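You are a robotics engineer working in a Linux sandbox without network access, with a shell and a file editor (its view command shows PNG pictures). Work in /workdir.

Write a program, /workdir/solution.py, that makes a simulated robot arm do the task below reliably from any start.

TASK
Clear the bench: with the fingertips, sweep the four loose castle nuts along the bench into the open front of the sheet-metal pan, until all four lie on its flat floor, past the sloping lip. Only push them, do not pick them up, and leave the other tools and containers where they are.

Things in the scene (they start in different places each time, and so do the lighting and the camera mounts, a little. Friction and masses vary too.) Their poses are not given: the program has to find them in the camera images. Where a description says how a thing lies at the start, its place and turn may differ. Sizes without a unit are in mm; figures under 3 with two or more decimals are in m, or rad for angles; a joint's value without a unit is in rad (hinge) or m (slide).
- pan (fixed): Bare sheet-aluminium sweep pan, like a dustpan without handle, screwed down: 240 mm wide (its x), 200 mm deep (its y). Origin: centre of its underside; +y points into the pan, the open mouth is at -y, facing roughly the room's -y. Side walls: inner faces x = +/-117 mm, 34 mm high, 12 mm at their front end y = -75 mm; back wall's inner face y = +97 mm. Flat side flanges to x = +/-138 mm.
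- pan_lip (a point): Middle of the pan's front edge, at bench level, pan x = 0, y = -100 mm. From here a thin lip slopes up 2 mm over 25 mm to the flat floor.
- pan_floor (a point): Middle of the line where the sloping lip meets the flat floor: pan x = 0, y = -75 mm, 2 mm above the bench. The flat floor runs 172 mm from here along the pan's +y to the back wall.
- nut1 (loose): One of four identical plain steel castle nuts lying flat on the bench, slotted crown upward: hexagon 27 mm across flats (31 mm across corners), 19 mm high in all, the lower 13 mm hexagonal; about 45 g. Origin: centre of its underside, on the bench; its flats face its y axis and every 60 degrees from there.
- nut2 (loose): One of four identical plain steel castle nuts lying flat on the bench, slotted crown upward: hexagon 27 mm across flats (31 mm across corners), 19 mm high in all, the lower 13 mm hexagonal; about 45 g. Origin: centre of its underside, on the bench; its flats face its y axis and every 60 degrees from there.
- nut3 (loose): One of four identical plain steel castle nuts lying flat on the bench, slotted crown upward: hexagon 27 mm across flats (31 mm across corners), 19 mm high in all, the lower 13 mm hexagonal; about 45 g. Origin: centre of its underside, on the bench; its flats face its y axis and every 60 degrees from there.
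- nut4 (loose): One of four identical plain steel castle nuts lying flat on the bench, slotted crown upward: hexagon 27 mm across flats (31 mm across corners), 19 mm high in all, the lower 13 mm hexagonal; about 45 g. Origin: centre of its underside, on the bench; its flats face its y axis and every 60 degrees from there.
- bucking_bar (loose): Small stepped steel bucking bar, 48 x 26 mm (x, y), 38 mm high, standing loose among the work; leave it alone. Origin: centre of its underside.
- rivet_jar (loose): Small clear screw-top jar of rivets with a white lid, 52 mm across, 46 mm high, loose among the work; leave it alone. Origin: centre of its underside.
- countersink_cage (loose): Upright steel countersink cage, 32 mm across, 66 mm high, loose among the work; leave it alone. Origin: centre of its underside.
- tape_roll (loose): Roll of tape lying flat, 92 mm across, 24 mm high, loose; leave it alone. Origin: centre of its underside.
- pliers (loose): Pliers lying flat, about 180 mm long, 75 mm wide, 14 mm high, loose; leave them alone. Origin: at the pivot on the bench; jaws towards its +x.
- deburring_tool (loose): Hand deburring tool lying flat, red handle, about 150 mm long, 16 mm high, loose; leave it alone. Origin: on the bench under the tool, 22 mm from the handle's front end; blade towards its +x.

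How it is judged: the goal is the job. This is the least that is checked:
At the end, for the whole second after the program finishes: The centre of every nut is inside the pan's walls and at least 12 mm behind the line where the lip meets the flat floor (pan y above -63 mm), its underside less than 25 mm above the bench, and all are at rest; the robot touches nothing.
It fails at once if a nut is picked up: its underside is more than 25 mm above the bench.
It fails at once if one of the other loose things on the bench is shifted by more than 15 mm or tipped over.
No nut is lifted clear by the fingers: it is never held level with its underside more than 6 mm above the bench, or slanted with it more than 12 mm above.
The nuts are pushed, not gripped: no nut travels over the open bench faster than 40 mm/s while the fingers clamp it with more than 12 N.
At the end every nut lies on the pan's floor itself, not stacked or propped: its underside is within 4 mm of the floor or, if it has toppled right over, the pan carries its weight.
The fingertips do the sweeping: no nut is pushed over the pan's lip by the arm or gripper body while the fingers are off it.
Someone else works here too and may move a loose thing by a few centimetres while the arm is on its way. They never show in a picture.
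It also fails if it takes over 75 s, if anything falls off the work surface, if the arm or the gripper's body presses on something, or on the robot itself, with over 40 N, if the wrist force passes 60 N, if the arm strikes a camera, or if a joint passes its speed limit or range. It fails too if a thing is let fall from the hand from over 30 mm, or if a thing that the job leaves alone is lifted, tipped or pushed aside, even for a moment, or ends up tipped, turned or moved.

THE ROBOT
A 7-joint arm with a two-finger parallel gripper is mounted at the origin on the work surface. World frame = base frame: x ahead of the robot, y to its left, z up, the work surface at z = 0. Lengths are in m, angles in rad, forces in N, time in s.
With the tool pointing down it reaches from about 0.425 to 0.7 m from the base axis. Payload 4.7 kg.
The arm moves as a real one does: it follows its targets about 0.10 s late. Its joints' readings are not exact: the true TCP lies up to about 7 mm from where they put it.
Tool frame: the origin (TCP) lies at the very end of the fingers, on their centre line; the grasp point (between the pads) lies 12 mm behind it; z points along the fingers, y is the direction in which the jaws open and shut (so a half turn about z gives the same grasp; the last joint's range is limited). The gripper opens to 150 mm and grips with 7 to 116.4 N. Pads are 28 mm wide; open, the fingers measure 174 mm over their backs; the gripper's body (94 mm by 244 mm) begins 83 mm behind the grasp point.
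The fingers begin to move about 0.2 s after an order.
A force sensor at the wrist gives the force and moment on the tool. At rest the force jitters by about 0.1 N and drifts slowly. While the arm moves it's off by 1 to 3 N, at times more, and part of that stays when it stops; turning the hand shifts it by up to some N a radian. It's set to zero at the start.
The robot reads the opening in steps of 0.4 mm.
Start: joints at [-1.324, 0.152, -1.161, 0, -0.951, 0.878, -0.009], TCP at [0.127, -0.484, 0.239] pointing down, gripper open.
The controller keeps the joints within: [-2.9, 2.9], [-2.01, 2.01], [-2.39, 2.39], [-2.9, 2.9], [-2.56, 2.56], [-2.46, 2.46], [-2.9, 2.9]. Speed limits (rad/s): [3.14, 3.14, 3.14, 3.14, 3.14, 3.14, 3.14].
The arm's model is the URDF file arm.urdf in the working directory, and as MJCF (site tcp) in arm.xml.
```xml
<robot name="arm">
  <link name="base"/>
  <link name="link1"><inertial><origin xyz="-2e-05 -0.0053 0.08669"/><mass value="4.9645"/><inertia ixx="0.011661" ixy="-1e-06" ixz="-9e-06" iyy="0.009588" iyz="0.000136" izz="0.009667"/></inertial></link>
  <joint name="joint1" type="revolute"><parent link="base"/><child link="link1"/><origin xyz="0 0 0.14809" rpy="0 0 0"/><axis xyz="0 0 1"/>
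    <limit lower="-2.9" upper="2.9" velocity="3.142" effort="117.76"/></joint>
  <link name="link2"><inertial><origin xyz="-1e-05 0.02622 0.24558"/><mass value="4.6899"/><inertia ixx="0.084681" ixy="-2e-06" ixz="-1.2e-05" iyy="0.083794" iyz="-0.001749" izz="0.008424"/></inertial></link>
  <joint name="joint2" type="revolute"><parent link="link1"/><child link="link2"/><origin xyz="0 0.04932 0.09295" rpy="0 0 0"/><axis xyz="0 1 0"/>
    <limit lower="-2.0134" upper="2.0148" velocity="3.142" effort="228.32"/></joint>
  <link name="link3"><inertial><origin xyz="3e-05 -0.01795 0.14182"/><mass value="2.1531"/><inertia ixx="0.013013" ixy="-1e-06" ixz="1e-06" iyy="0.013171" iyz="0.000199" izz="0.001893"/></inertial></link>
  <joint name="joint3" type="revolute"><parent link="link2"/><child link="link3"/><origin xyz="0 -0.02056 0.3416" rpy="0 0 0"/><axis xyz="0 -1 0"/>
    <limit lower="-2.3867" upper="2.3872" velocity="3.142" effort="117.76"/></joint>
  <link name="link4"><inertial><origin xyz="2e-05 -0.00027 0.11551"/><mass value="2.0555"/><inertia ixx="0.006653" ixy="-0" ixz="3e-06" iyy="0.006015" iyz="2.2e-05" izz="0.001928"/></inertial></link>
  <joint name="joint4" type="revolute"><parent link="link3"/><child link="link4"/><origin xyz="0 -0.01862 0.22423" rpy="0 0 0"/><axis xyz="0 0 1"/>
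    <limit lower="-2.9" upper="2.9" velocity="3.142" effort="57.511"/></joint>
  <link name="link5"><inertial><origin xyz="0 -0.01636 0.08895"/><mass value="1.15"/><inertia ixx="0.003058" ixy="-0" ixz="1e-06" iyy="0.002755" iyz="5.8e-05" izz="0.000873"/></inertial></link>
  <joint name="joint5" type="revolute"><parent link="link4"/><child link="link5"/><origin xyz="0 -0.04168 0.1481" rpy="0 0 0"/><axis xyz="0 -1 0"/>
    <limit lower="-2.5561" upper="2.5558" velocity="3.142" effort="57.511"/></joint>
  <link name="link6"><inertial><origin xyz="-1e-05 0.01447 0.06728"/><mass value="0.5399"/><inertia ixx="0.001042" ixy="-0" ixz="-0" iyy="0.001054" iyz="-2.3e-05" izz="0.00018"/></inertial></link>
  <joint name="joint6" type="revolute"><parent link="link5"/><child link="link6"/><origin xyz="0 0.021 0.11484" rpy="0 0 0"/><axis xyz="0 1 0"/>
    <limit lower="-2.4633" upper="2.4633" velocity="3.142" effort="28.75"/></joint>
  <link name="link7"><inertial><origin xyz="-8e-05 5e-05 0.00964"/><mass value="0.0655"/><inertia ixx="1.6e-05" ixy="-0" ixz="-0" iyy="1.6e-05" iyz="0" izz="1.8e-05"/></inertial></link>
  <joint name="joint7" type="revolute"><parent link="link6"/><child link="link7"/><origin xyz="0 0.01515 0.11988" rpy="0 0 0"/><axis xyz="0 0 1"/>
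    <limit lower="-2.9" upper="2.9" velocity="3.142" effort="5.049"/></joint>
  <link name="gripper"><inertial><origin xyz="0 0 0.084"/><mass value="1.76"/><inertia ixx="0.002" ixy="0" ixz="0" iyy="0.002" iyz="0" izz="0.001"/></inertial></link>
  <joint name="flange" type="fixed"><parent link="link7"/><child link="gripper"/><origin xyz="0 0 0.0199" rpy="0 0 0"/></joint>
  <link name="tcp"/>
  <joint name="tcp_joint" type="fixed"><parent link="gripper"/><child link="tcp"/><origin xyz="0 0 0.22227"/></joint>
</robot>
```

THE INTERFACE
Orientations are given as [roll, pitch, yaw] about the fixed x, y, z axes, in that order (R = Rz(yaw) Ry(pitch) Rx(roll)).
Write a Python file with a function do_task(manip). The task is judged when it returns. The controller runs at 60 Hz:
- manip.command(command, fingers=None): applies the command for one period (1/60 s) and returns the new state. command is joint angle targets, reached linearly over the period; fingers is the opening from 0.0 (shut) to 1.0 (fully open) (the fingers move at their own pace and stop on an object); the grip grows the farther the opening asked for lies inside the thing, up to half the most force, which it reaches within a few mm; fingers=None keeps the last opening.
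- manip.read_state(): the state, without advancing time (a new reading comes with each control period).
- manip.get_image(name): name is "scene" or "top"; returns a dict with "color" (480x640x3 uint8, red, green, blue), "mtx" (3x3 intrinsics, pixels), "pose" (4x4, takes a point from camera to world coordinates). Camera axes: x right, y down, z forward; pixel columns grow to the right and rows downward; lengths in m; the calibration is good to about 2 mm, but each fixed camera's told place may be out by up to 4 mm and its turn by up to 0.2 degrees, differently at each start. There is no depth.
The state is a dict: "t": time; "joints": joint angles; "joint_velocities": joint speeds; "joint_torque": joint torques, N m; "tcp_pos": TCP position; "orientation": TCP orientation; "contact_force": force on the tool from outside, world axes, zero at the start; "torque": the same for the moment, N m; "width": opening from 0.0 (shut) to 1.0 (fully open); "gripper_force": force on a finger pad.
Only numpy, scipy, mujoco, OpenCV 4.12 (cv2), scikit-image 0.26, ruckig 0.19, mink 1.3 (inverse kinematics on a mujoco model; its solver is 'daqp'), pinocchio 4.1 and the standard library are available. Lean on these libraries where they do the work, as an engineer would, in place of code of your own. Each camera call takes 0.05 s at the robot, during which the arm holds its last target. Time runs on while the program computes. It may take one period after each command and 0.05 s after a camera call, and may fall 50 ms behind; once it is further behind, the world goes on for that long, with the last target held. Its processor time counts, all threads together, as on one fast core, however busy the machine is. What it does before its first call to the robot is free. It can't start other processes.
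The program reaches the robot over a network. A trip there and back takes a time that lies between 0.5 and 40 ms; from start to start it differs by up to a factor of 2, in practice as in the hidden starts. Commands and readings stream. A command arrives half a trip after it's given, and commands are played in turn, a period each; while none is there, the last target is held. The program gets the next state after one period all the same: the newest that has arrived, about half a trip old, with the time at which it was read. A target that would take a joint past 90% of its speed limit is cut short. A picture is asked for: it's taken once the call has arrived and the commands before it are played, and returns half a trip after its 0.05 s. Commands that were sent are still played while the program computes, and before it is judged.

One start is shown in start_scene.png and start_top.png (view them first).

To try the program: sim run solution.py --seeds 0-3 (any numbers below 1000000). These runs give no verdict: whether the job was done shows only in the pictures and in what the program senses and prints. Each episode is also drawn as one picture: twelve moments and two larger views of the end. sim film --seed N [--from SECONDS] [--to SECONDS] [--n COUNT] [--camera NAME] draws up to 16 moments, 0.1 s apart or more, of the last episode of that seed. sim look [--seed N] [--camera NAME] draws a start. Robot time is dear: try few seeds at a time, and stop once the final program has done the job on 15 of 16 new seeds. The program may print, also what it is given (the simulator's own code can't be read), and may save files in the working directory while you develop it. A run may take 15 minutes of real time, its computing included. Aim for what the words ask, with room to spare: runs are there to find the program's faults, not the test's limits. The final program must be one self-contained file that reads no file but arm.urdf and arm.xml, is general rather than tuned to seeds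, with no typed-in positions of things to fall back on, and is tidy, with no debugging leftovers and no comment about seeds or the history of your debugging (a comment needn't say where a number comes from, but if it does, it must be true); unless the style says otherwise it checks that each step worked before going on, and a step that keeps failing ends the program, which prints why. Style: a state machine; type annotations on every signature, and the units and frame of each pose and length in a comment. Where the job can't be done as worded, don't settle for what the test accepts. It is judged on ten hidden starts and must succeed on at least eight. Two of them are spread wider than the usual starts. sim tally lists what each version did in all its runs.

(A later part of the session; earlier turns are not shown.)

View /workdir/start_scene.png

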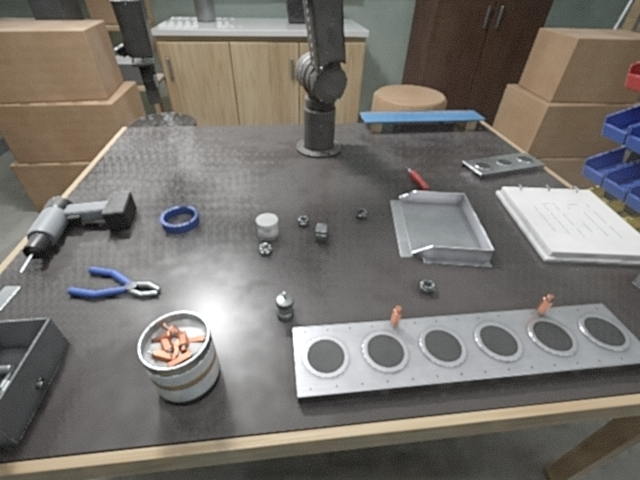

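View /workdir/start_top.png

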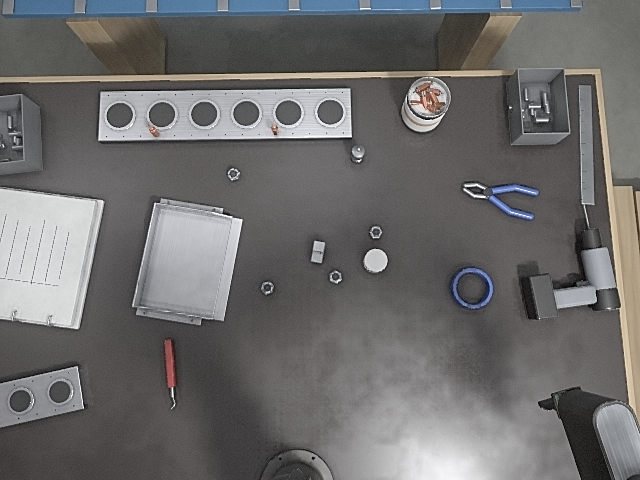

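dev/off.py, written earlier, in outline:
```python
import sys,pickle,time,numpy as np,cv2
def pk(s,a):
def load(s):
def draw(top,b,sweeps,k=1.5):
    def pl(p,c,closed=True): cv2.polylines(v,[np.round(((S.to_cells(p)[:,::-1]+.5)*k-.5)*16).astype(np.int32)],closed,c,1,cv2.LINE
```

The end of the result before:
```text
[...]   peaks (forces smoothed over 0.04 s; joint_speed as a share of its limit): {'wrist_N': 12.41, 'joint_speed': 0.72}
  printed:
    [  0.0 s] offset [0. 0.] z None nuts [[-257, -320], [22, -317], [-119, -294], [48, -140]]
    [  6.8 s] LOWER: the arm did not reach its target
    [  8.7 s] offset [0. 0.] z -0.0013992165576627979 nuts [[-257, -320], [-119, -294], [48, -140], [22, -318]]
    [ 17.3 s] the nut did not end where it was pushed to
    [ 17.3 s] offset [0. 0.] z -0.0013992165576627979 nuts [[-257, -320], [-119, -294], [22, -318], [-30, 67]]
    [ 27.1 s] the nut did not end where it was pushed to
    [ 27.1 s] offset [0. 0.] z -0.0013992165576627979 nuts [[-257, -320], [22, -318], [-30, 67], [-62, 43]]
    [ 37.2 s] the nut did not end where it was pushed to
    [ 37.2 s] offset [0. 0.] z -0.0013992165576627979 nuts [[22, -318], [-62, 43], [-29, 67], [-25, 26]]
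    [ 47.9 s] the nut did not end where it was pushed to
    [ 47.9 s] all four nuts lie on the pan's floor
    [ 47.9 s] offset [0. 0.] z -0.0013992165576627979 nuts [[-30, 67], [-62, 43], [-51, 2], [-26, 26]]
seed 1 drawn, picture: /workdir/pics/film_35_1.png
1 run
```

```bash
cd /workdir; cat > dev/ana.py <<'E'
from off import *
np.set_printoptions(precision=1,suppress=True,linewidth=200)
s=int(sys.argv[1]); L=pickle.load(open(f'/workdir/data/r_{s}.pkl','rb'))
print([(n,round(t,1)) for n,t,i in L['looks']])
print([(round(t,1),n[:4],round(r,2)) for t,n,c,r in L['like']])
if len(sys.argv)>2:
  for p,st in L['log'][::int(sys.argv[4])]:
    if float(sys.argv[2])<st['t']<float(sys.argv[3]): print(round(st['t'],2),p[:3]*1000,round(p[3],2),(st['tcp_pos']-p[:3])*1000,st['contact_force'],round(st['width']*150,1),round(st['gripper_force'],1))
o=[];pan=None
for c,t,p,h in L['pics']:
    if c!='top': continue
    p['color']=p['color'].astype(np.float32); pan=pan or S.find_pan(p); scores.clear()
    try: b=S.survey(p,pan)
    except S.Setback: b=None
    print(round(t,1),np.round(scores[:4],2))
    sw=[S.Sweep(None,a,hh,0) for tt,a,hh,_ in L['sweeps'] if abs(tt-t)<.2]
    o.append(draw(p,b,sw)[20:,:740])
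o=(o+[o[0]*0]*2)[:(len(o)+2)//3*3]
cv2.imwrite('/workdir/m1.png',np.vstack([np.hstack(o[i:i+3]) for i in range(0,len(o),3)]))
E
python3 dev/ana.py 1 2 17 6
```

View /workdir/m1.png

View /workdir/pics/film_35_1.png

```text
[('look', 0.0), ('plan', 0.0), ('approach', 0.0), ('lower', 3.0), ('withdraw', 6.8), ('look', 8.7), ('plan', 8.7), ('approach', 8.7), ('lower', 10.9), ('push', 12.0), ('withdraw', 15.4), ('look', 17.3), ('plan', 17.3), ('approach', 17.3), ('lower', 19.6), ('push', 20.5), ('withdraw', 25.2), ('look', 27.1), ('plan', 27.1), ('approach', 27.1), ('lower', 29.5), ('push', 30.5), ('withdraw', 35.2), ('look', 37.2), ('plan', 37.2), ('approach', 37.2), ('lower', 39.5), ('push', 40.9), ('withdraw', 45.9), ('look', 47.9)]
[(3.0, 'nut', 0.99), (3.0, 'rive', 0.99), (3.0, 'buck', 1.0), (4.1, 'nut', 1.0), (4.1, 'rive', 1.0), (4.1, 'buck', 1.0), (10.9, 'nut', 0.8), (10.9, 'rive', 0.96), (10.9, 'buck', 0.96), (12.0, 'nut', 1.0), (12.0, 'rive', 1.0), (12.0, 'buck', 1.0), (19.6, 'nut', 0.81), (19.6, 'rive', 0.98), (19.6, 'coun', 0.99), (20.5, 'nut', 1.0), (20.5, 'rive', 0.96), (20.5, 'coun', 0.93), (29.5, 'nut', 0.83), (29.5, 'rive', 0.98), (30.5, 'nut', 0.76), (30.5, 'rive', 0.98), (39.5, 'nut', 0.87), (39.5, 'rive', 1.0), (40.9, 'nut', 1.0), (40.9, 'rive', 1.0)]
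2.06 [ 533.6 -306.9  161.7] 0.07 [-71.5 -61.4   6.9] [-0.2 -2.6  3.1] 27.7 0.0
2.16 [ 592.5 -235.2  149.4] 0.09 [-63.5 -74.    6.8] [3.8 0.1 2.4] 20.9 0.0
2.26 [ 641.5 -152.9  137. ] 0.1 [-53.1 -85.6   6.7] [4.5 0.1 3.1] 20.2 0.0
2.36 [677.4 -65.2 125.2] 0.12 [-39.6 -91.8   6. ] [3.3 0.3 3.9] 20.2 0.0
2.46 [697.2  10.  115.7] 0.13 [-23.3 -79.1   3.2] [4.1 1.6 2.7] 20.2 0.0
2.56 [705.9  63.5 109.3] 0.13 [-12.5 -46.6  -0.4] [ 3.5 13.2  1.2] 20.2 0.0
2.66 [708.9  92.7 105.8] 0.14 [ -7.9 -24.2  -3.7] [2.3 4.  3.8] 20.2 0.0
2.76 [709.4  99.7 105. ] 0.14 [-6.2  0.3 -6.6] [0.8 7.4 3.4] 20.2 0.0
2.86 [709.4  99.7 105. ] 0.14 [-4.8  6.  -5.8] [0.9 3.6 2.3] 20.2 0.0
2.96 [709.4  99.7 105. ] 0.14 [-2.1  3.4 -2.6] [0.6 2.3 3.9] 20.2 0.0
3.13 [709.4  99.7 104.4] 0.14 [-0.5 -0.8 -0.2] [0.7 2.2 3.5] 20.2 0.0
3.23 [709.4  99.7  96.1] 0.14 [-0.  -2.2  8.3] [1.2 2.2 3. ] 20.2 0.0
3.33 [709.4  99.7  79. ] 0.14 [ 0.4 -3.  22.3] [-0.5  1.9  6.7] 20.2 0.0
3.43 [709.4  99.7  61. ] 0.14 [ 0.9 -2.9 23.1] [1.6 2.1 3.4] 20.2 0.0
3.53 [709.4  99.7  43. ] 0.14 [-0.  -3.2 22.6] [-0.4  2.1  3. ] 20.2 0.0
3.63 [709.4  99.7  25.2] 0.14 [ 0.2 -3.  22.5] [1.2 2.2 2.6] 20.2 0.0
3.73 [709.4  99.7  13. ] 0.14 [ 0.3 -3.1 16.8] [1.3 2.3 2.6] 20.2 0.0
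3.83 [709.4  99.7  11. ] 0.14 [-0.7 -3.2  4.7] [0.6 2.2 0.6] 20.2 0.0
3.93 [709.4  99.7  11. ] 0.14 [-0.  -3.1  1.5] [0.7 2.1 2.5] 20.2 0.0
4.03 [709.4  99.7  11. ] 0.14 [ 0.9 -2.3  1.4] [1.1 2.3 3.3] 20.2 0.0
4.13 [709.4  99.7  11. ] 0.14 [ 0.4 -1.3  0.7] [0.9 2.2 2.9] 20.2 0.0
4.3 [709.4  99.7   9.9] 0.14 [ 0.2 -0.2  1.3] [0.8 2.3 3.2] 20.2 0.0
4.4 [709.4  99.7   8.1] 0.14 [0.2 0.  2.5] [0.8 2.2 3.5] 20.2 0.0
4.5 [709.4  99.7   6.3] 0.14 [-0.   0.1  2.5] [0.8 2.1 3.6] 20.2 0.0
4.6 [709.4  99.7   4.5] 0.14 [-0.   0.2  2.1] [1.1 2.1 3.4] 20.2 0.0
4.7 [709.4  99.7   2.7] 0.14 [-0.   0.2  1.9] [0.9 2.  3.1] 20.2 0.0
4.8 [709.4  99.7   0.9] 0.14 [-0.   0.1  1.9] [1.1 2.3 3.5] 20.2 0.0
4.9 [709.4  99.7  -0.9] 0.14 [-0.   0.2  1.8] [0.9 2.2 3.5] 20.2 0.0
5.0 [709.4  99.7  -2.7] 0.14 [-0.   0.1  1.8] [0.7 1.8 3.4] 20.2 0.0
5.1 [709.4  99.9  -1.1] 0.14 [ 0.1 -0.1 -0.2] [-0.1  2.9  7.9] 20.2 2.2
5.2 [709.4  99.9   2.7] 0.14 [ 0.2 -0.1 -4.1] [0.3 2.5 8.5] 20.2 2.7
5.3 [709.4  99.9   4.6] 0.14 [ 0.1 -0.1 -6. ] [1.5 2.6 7.7] 20.2 2.1
5.4 [709.4  99.9   4.6] 0.14 [ 0.1 -0.1 -6. ] [1.4 2.6 7.1] 20.2 1.8
5.5 [709.4  99.9   4.6] 0.14 [ 0.2 -0.1 -6. ] [1.4 2.6 6.9] 20.2 1.7
5.6 [709.4  99.9   4.6] 0.14 [ 0.1 -0.1 -5.9] [1.3 2.7 7.1] 20.2 1.8
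5.7 [709.4  99.9   4.6] 0.14 [ 0.1 -0.1 -5.9] [1.4 2.6 7.1] 20.2 1.8
5.8 [709.4  99.9   4.6] 0.14 [ 0.2 -0.1 -5.9] [1.4 2.6 7.2] 20.2 1.8
5.9 [709.4  99.9   4.6] 0.14 [ 0.1 -0.1 -5.9] [1.4 2.6 7.2] 20.2 1.8
6.0 [709.4  99.9   4.6] 0.14 [ 0.1 -0.1 -6. ] [1.2 2.5 7.1] 20.2 1.8
6.1 [709.4  99.9   4.6] 0.14 [ 0.1 -0.1 -5.9] [1.3 2.6 7.2] 20.2 1.8
6.2 [709.4  99.9   4.6] 0.14 [ 0.2 -0.1 -5.9] [1.3 2.7 7.2] 20.2 1.8
6.3 [709.4  99.9   4.6] 0.14 [ 0.2 -0.1 -5.9] [1.4 2.6 7.1] 20.2 1.8
6.4 [709.4  99.9   4.6] 0.14 [ 0.1 -0.1 -5.9] [1.3 2.5 7.2] 20.2 1.8
6.5 [709.4  99.9   4.6] 0.14 [ 0.1 -0.1 -6. ] [1.3 2.6 7.2] 20.2 1.8
6.6 [709.4  99.9   4.6] 0.14 [ 0.1 -0.1 -6. ] [1.4 2.7 7.1] 20.2 1.8
6.7 [709.4  99.9   4.6] 0.14 [ 0.1 -0.1 -6. ] [1.3 2.6 7.1] 20.2 1.8
6.8 [709.4  99.9   4.6] 0.14 [ 0.1 -0.1 -6. ] [1.3 2.6 7. ] 20.2 1.8
6.9 [709.4  99.9   5.8] 0.14 [ 0.1 -0.1 -7.1] [1.3 2.6 7.1] 20.2 1.8
7.0 [709.4  99.9  16.5] 0.14 [  0.1  -0.  -17.9] [1.3 2.5 5.2] 20.2 0.9
7.1 [709.4  99.9  41.1] 0.14 [ -3.3  -0.6 -37.2] [ 0.4  2.4 -2. ] 20.2 0.0
7.2 [709.4  99.9  71.2] 0.14 [ -5.2  -0.8 -40.3] [-0.2  2.5  1.9] 20.2 0.0
7.3 [709.4  99.9  94.7] 0.14 [  1.2  -0.  -31.5] [1.3 1.3 3.9] 20.2 0.0
7.4 [709.4  99.9 104.2] 0.14 [  2.8   0.2 -16.4] [0.9 1.7 6. ] 20.2 0.0
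7.5 [709.4  99.9 105. ] 0.14 [ 1.4  0.  -7.2] [0.9 2.1 5.5] 20.2 0.0
7.6 [706.1 104.8 107.4] 0.14 [ 2.5 -5.1 -9.4] [1.4 2.2 2. ] 20.2 0.0
7.7 [689.6 128.2 111.4] 0.14 [ 18.3 -28.   -7.6] [ 3.9 -0.4  0.7] 20.2 0.0
7.8 [655.  170.9 115.4] 0.14 [ 40.6 -51.5  -2.2] [ 3.7 -1.2  6. ] 20.2 0.0
7.9 [601.8 226.2 119.4] 0.14 [ 60.  -63.2  -2.5] [ 3.8 -0.8  3. ] 20.2 0.0
8.0 [538.8 279.3 123.5] 0.14 [ 71.9 -58.5  -1.1] [2.5 1.9 4.1] 20.2 0.0
8.1 [472.1 321.1 127.5] 0.14 [ 74.1 -40.3  -0.3] [2.  2.2 3.7] 20.2 0.0
8.2 [403.4 351.3 131.5] 0.14 [ 71.9 -22.2   0.3] [-1.5  9.4  2.4] 20.2 0.0
8.3 [334.9 369.8 135.6] 0.14 [ 72.2 -11.9   0.6] [-0.4  6.4  4.3] 20.2 0.0
8.4 [274.5 375.3 139.6] 0.14 [63.3  1.4  0.9] [0.7 4.1 4. ] 20.2 0.0
8.5 [234.  373.2 143.6] 0.14 [42.8  8.3  1.4] [-3.1  5.8  2.7] 20.2 0.0
8.6 [214.  370.6 147.6] 0.14 [20.2  5.8  1.3] [-4.8  4.4  2.3] 20.2 0.0
8.7 [210. 370. 150.] 0.14 [4.  4.1 3.1] [-3.7  2.9  3.4] 20.2 0.0
9.5 [210.7 370.1 149.4] 0.14 [-0.5 -0.1  1.3] [-0.4  3.5  3.2] 20.2 0.0
9.6 [221.6 371.7 145.6] 0.14 [-10.4  -1.7   4.5] [-1.9  4.2  5.3] 20.2 0.0
9.7 [251.6 374.6 141.6] 0.14 [-32.2  -7.3   0.8] [-4.4  1.5  2.3] 20.2 0.0
9.8 [302.7 374.1 137.6] 0.14 [-53.8  -3.1  -0.3] [-3.8  3.4  5. ] 20.2 0.0
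9.9 [369.  362.1 133.6] 0.14 [-70.1   9.5  -0.2] [-3.4  4.9  3. ] 20.2 0.0
10.0 [437.8 337.8 129.5] 0.14 [-73.5  23.9  -0.5] [-0.2  5.6  3.1] 20.2 0.0
10.1 [505.7 301.9 125.5] 0.14 [-70.3  38.2  -0.7] [2.6 5.6 3.3] 20.2 0.0
10.2 [570.8 254.5 121.5] 0.14 [-67.6  49.9  -1.2] [0.9 5.5 4.7] 20.2 0.0
10.3 [630.2 198.3 117.5] 0.14 [-61.6  59.2  -1.6] [3.7 3.1 3.6] 20.2 0.0
10.4 [674.8 147.8 113.4] 0.14 [-46.3  53.8  -2. ] [3.7 3.1 2.9] 20.2 0.0
10.5 [700.2 113.9 109.4] 0.14 [-25.2  28.1  -3.1] [5.7 0.6 2.8] 20.2 0.0
10.6 [709.2 100.7 105.6] 0.14 [-9.   1.1 -4.2] [4.2 1.1 3.2] 20.2 0.0
10.7 [709.9  99.7 105. ] 0.14 [ -1.4 -11.6  -7.5] [ 2.5 -0.6  2.1] 20.2 0.0
10.8 [709.9  99.7 105. ] 0.14 [-0.9 -8.4 -5.2] [0.6 0.6 2.7] 20.2 0.0
10.97 [709.9  99.7 105. ] 0.14 [-0.9  1.2 -2.4] [0.6 4.4 3.6] 20.2 0.0
11.07 [709.9  99.7 101.8] 0.14 [-1.4  4.9  1.5] [0.8 1.6 3.7] 20.2 0.0
11.17 [709.9  99.7  88. ] 0.14 [-1.7  7.8 15. ] [0.6 4.5 4.7] 20.2 0.0
11.27 [709.9  99.7  70. ] 0.14 [ 0.9  5.9 23.9] [1.9 1.6 4.4] 20.2 0.0
11.37 [709.9  99.7  52. ] 0.14 [ 1.   3.6 23.9] [1.3 2.5 4. ] 20.2 0.0
11.47 [709.9  99.7  34. ] 0.14 [ 0.3  2.  24.1] [1.1 1.7 3.2] 20.2 0.0
11.57 [709.9  99.7  16.5] 0.14 [ 0.6  1.1 23.6] [0.9 1.8 3. ] 20.2 0.0
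11.67 [709.9  99.7   5.9] 0.14 [ 0.9  0.7 16.3] [0.7 2.1 2.6] 20.2 0.0
11.77 [709.9  99.7   4.6] 0.14 [-0.8 -0.2  4.2] [0.5 2.  0.9] 20.2 0.0
11.87 [709.9  99.7   4.6] 0.14 [ 0.2 -0.4  1.9] [0.8 2.1 3.2] 20.2 0.0
11.97 [709.9  99.7   4.6] 0.14 [ 0.9 -0.6  1.7] [1.4 1.8 3.4] 20.2 0.0
12.13 [709.9  99.7   4.6] 0.14 [ 0.6 -0.8  1.1] [1.  2.  3.4] 20.2 0.0
12.23 [709.1  99.7   4.6] 0.14 [ 1.2 -0.9  0.7] [0.8 2.3 3.5] 20.2 0.0
12.33 [706.2  99.7   4.6] 0.14 [ 3.4 -1.  -1.1] [1.7 1.7 4.3] 20.2 0.0
12.43 [701.1  99.7   4.6] 0.14 [ 5.2 -0.9 -5.6] [1.5 1.8 1.8] 20.2 0.0
12.53 [695.1  99.6   4.6] 0.15 [ 6.  -0.6 -4.3] [1.  2.  3.4] 20.2 0.0
12.63 [689.1  99.1   4.6] 0.17 [ 6.7  0.4 -2. ] [1.2 2.4 4. ] 20.2 0.0
12.73 [683.2  97.7   4.6] 0.24 [ 6.3  1.5 -1. ] [0.9 1.8 3.8] 20.2 0.0
12.83 [677.2  95.6   4.6] 0.37 [ 6.4  2.9 -0.6] [1.6 1.9 3.3] 20.2 0.0
12.93 [671.1  93.6   4.6] 0.52 [ 6.3  4.1 -0.5] [2.  2.1 3.7] 20.2 0.0
13.03 [665.1  92.4   4.6] 0.68 [ 6.2  4.3 -0.3] [1.  1.4 3.7] 20.2 0.0
13.13 [658.9  92.2   4.6] 0.84 [ 6.3  3.7 -0.3] [1.5 1.9 4. ] 20.2 0.0
13.23 [652.6  93.1   4.6] 1.0 [ 6.5  2.  -0.2] [2.1 0.9 3.3] 20.2 0.0
13.33 [646.7  95.5   4.6] 1.14 [ 6.3 -1.3 -0.1] [1.5 0.5 3. ] 20.2 0.0
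13.43 [642.1  99.6   4.6] 1.22 [ 5.1 -5.  -0. ] [ 0.6 -0.9  3.1] 20.2 0.0
13.53 [638.7 104.5   4.6] 1.26 [ 3.3 -5.8 -0. ] [ 0.4 -0.1  2.8] 20.2 0.0
13.63 [635.9 109.8   4.6] 1.28 [ 2.9 -6.3  0.1] [ 0.8 -0.4  3. ] 20.2 0.0
13.73 [633.2 115.2   4.6] 1.29 [ 2.7 -6.2 -0. ] [ 0.7 -0.1  3. ] 20.2 0.0
13.83 [630.4 120.6   4.6] 1.3 [ 2.8 -5.9  0.1] [ 1.  -0.4  3. ] 20.2 0.1
13.93 [627.6 126.2   4.6] 1.31 [ 2.9 -5.9  0.1] [ 0.7 -0.1  3.3] 20.2 0.1
14.03 [624.4 132.7   4.6] 1.32 [ 3.3 -6.6  0. ] [ 0.7 -0.4  3.2] 20.2 0.1
14.13 [619.8 141.8   4.6] 1.33 [ 4.6 -9.1  0. ] [ 1.  -0.7  3.3] 20.2 0.1
14.23 [614.1 153.2   4.6] 1.35 [  5.7 -11.5   0. ] [ 0.6 -0.9  4.1] 20.2 0.1
14.33 [608.3 164.8   4.6] 1.37 [  5.8 -11.6   0. ] [ 0.4 -0.3  3.5] 20.2 0.0
14.43 [602.5 176.5   4.6] 1.39 [  5.8 -11.3   0.1] [0.6 0.2 2.9] 20.2 0.0
14.53 [596.7 188.1   4.6] 1.41 [  5.7 -11.3   0.1] [0.5 0.2 2.9] 20.2 0.0
14.63 [590.9 199.7   4.6] 1.43 [  5.8 -11.4   0.1] [0.8 0.1 3.2] 20.2 0.0
14.73 [585.1 211.3   4.6] 1.45 [  5.8 -11.5   0.1] [ 0.3 -0.1  3.3] 20.2 0.0
14.83 [579.2 223.    4.6] 1.47 [  5.8 -11.5   0.1] [ 0.8 -0.   3.1] 20.2 0.0
14.93 [573.6 234.1   4.6] 1.49 [  5.6 -11.1   0. ] [ 0.6 -0.5  3. ] 20.2 0.0
15.03 [569.6 242.2   4.6] 1.51 [ 4.  -7.8  0.1] [ 0.7 -0.5  3.2] 20.2 0.0
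15.13 [567.9 245.6   4.6] 1.52 [ 0.6 -0.6  0.1] [ 0.6 -0.3  3.2] 20.2 0.0
15.23 [567.7 246.    4.6] 1.52 [-2.8  6.4  0. ] [-1.1  3.4  3. ] 20.2 0.0
15.33 [567.7 246.    4.6] 1.52 [-0.9  2.1  0. ] [0.4 0.4 3. ] 20.2 0.0
15.43 [568.1 245.2   4.6] 1.52 [ 0.4 -1.1  0. ] [ 0.7 -0.4  3.6] 20.2 0.0
15.53 [570.7 240.    4.6] 1.52 [-1.6  2.6 -0. ] [ 0.7 -0.4  3. ] 20.2 0.0
15.63 [571.3 238.8   4.6] 1.52 [-2.   3.4  0. ] [0.3 0.2 3. ] 20.2 0.0
15.73 [571.3 238.8   7.8] 1.52 [-1.4  2.1 -3.1] [0.6 0.4 2.9] 20.2 0.0
15.83 [571.3 238.8  23.4] 1.52 [ -1.5   0.7 -18.3] [1.  0.1 0.8] 20.2 0.0
15.93 [571.3 238.8  51.1] 1.52 [ -5.1  -1.7 -32.9] [ 0.5 -0.1 -0.1] 20.2 0.0
16.03 [571.3 238.8  80.3] 1.52 [ -2.9  -1.2 -32.8] [ 0.5 -0.3  2.8] 20.2 0.0
16.13 [571.3 238.8  99.4] 1.52 [  0.2  -0.  -21.7] [-0.1 -0.3  4.4] 20.2 0.0
16.23 [571.3 238.8 104.9] 1.52 [ 1.1  0.4 -7. ] [0.6 0.5 5.7] 20.2 0.0
16.33 [571.  239.1 105.3] 1.51 [ 0.9 -0.1 -1.3] [0.8 0.  4.4] 20.2 0.0
16.43 [562.6 245.6 109.4] 1.49 [ 7.5 -7.5 -5.6] [1.  0.  1.6] 20.2 0.0
16.53 [535.3 265.  114.5] 1.42 [ 33.6 -27.7  -3.6] [ 4.  -0.3  0.6] 20.2 0.0
16.63 [488.  294.4 119.7] 1.36 [ 56.8 -38.1  -1.3] [ 4.2 -0.6  3.3] 20.2 0.0
16.73 [425.6 329.7 124.9] 1.29 [ 73.  -43.1  -1.2] [ 5.  -1.5  2.7] 20.2 0.0
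16.83 [356.9 359.8 130. ] 1.23 [ 80.1 -34.4  -0.2] [4.6 1.2 1.8] 20.2 0.0
16.93 [293.2 374.1 135.2] 1.16 [ 71.1 -12.2   0.1] [-0.9  6.8  5. ] 20.2 0.0
0.0 [0.8 0.8 0.8 0.8]
8.7 [0.8 0.8 0.8 0.8]
17.3 [0.8 0.8 0.8 0.7]
27.1 [0.8 0.8 0.7 0.6]
37.2 [0.8 0.7 0.6 0.6]
47.9 [0.7 0.6 0.6 0.6]
```

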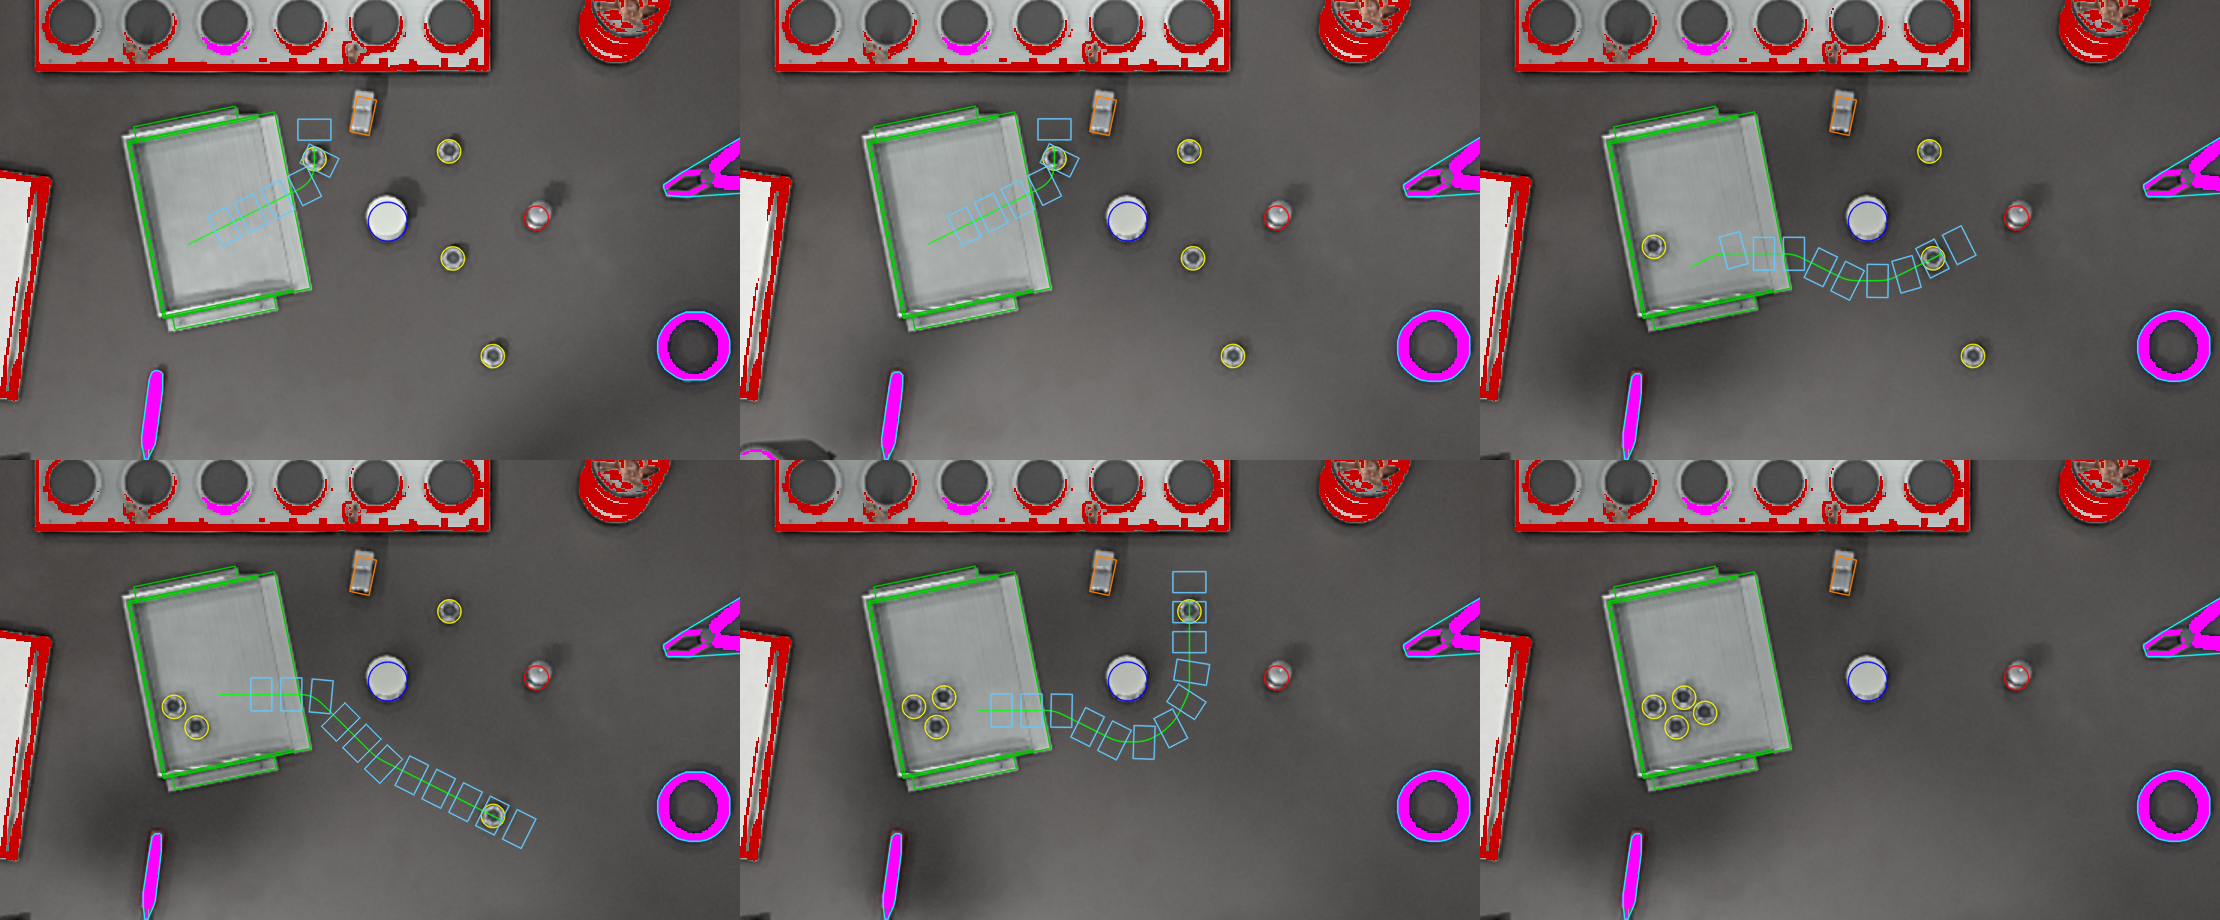

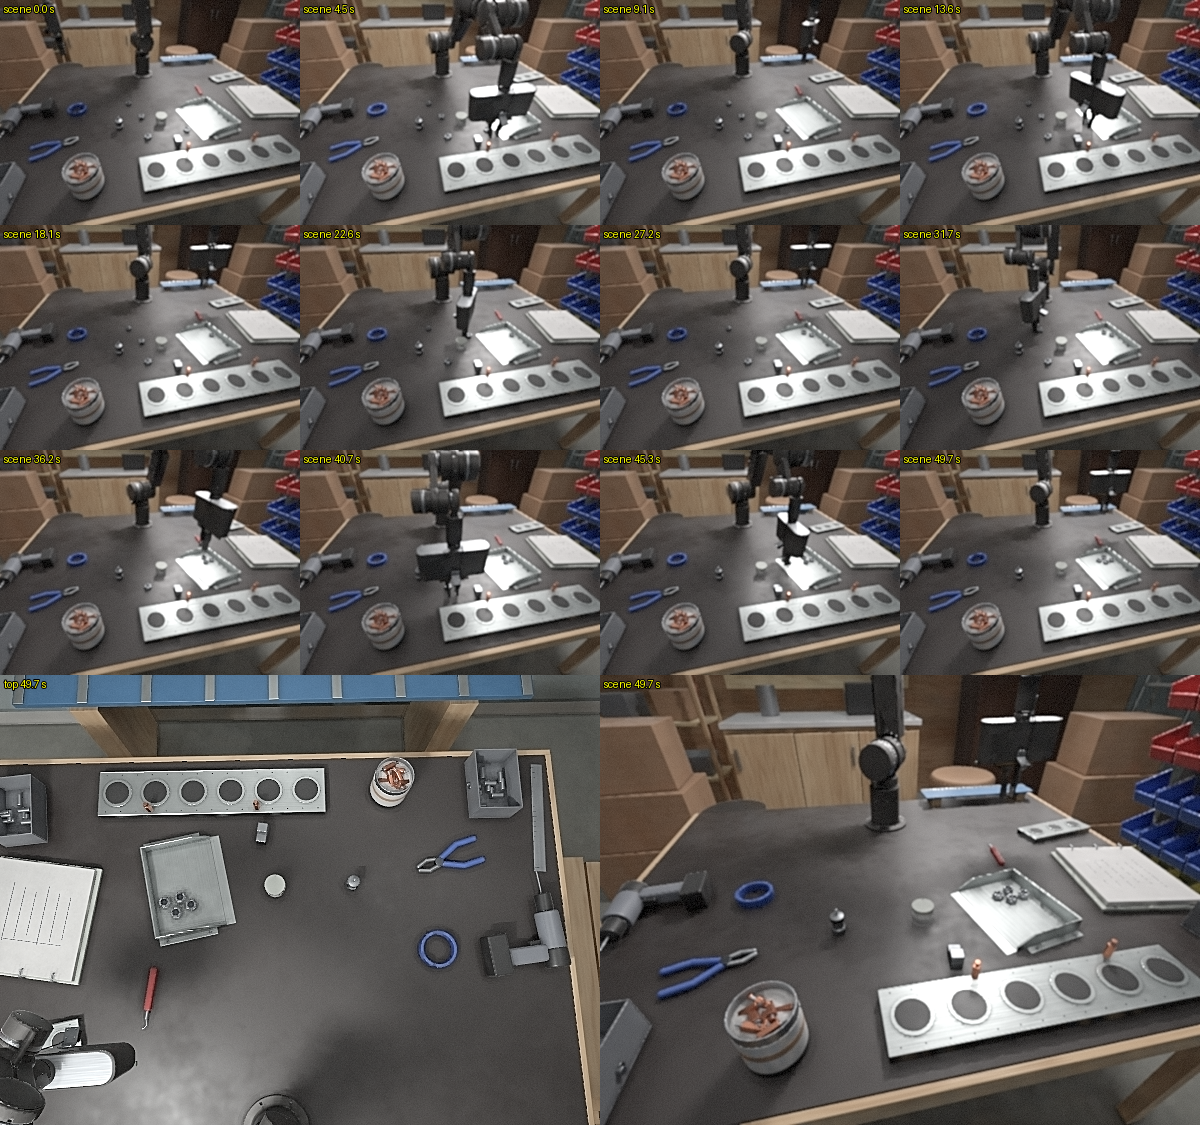

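```bash
cd /workdir; cat > dev/trk.py <<'E'
from off import *
np.set_printoptions(precision=1,suppress=True,linewidth=200)
class M:
    def read_state(s): return {'joints':s.j,'tcp_pos':s.p,'contact_force':np.zeros(3)}
    def command(s,q,f): s.q=q.copy(); return s.read_state()
def plot(series,lo,hi,t,w=480,h=200):
    v=np.full((h,w,3),255,np.uint8)
    for y in np.arange(lo,hi+.1,5): cv2.line(v,(0,int((hi-y)/(hi-lo)*h)),(w,int((hi-y)/(hi-lo)*h)),(0,0,0) if y==0 else (210,210,210))
    for x in np.arange(np.ceil(t[0]),t[-1]): cv2.line(v,(int((x-t[0])/(t[-1]-t[0])*w),0),(int((x-t[0])/(t[-1]-t[0])*w),h),(210,210,210))
    for y,c in zip(series,[(0,0,255),(0,160,0),(255,0,0),(200,0,200),(0,180,180)]): cv2.polylines(v,[np.c_[(t-t[0])/(t[-1]-t[0])*w,(hi-y)/(hi-lo)*h].astype(np.int32)],False,c,1,cv2.LINE_AA)
    cv2.rectangle(v,(0,0),(w,h),(0,0,0)); return v
rows=[]
for s in sys.argv[1:]:
  L=pickle.load(open(f'/workdir/data/r_{s}.pkl','rb')); log=L['log']
  m=M(); m.j=log[0][1]['joints']; m.p=log[0][1]['tcp_pos']; a=S.Arm(m); Q=[]
  for p,st in log: a.command(p); Q.append(m.q)
  Q=np.array(Q); T=np.array([st['t'] for p,st in log]); J=np.array([st['joints'] for p,st in log]); P=np.array([p for p,st in log]); X=np.array([st['tcp_pos'] for p,st in log]); F=np.array([st['contact_force'] for p,st in log])
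  cols=[]
  for k,(n,t,i) in enumerate(L['looks']):
    if n=='push':
        j=L['looks'][k+1][2]; sl=slice(i-20,j+15); d=lambda A:np.array([np.interp(T[sl]-.1,T,A[:,c]) for c in range(A.shape[1])]).T
        e=(J[sl]-d(Q))*1000; ex=(X[sl]-d(P[:,:3]))*1000; v=np.gradient(d(Q),axis=0)*60*50
        cols.append(np.vstack([plot(e.T[:3],-15,15,T[sl]),plot(v.T[:3],-15,15,T[sl]),plot(ex.T,-10,10,T[sl]),plot((F[sl]-F[i]).T,-10,10,T[sl])]))
  rows.append(np.hstack((cols+[cols[0]*0]*4)[:4]))
cv2.imwrite('/workdir/m2.png',np.vstack(rows))
E
python3 dev/trk.py 1
cat > dev/land.py <<'E'
from off import *
np.set_printoptions(precision=1,suppress=True,linewidth=200)
for s in sys.argv[1:]:
  L=pickle.load(open(f'/workdir/data/r_{s}.pkl','rb')); log=L['log']; X=np.array([st['tcp_pos'] for p,st in log])
  tops=[(t,dict(p,color=p['color'].astype(np.float32))) for c,t,p,h in L['pics'] if c=='top']; pan=S.find_pan(tops[0][1])
  for k,(n,t,i) in enumerate(L['looks']):
    if n=='push':
        j=L['looks'][k+1][2]; _,path,h,off=[w for w in L['sweeps'] if w[0]<t][-1]; b=S.survey([p for tt,p in tops if tt>t][0],pan)
        nut=min((q.centre for q in b.nuts),key=lambda c:np.linalg.norm(c-path[-1])); u=S.unit(h[-1]); far=X[j-60:j+10,:2][np.argmax(X[j-60:j+10,:2]@u)]
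        print(s,'heading',round(np.degrees(h[-1])),'overshoot',S.turned(far-(path[-1]+off-S.FORK_LEAD*u),-h[-1])*1000,'nut-far',S.turned(nut-far,-h[-1])*1000,'off',off*1000)
E
python3 dev/land.py 1
```

View /workdir/m2.png

```text
1 heading 117 overshoot [ 7.  -0.4] nut-far [36.3 -5. ] off [0. 0.]
1 heading 117 overshoot [ 6.7 -3.3] nut-far [34.2 -4.5] off [0. 0.]
1 heading 90 overshoot [6.9 2.8] nut-far [36.5  1.3] off [0. 0.]
1 heading 90 overshoot [6.3 2.4] nut-far [35.2  1. ] off [0. 0.]
```

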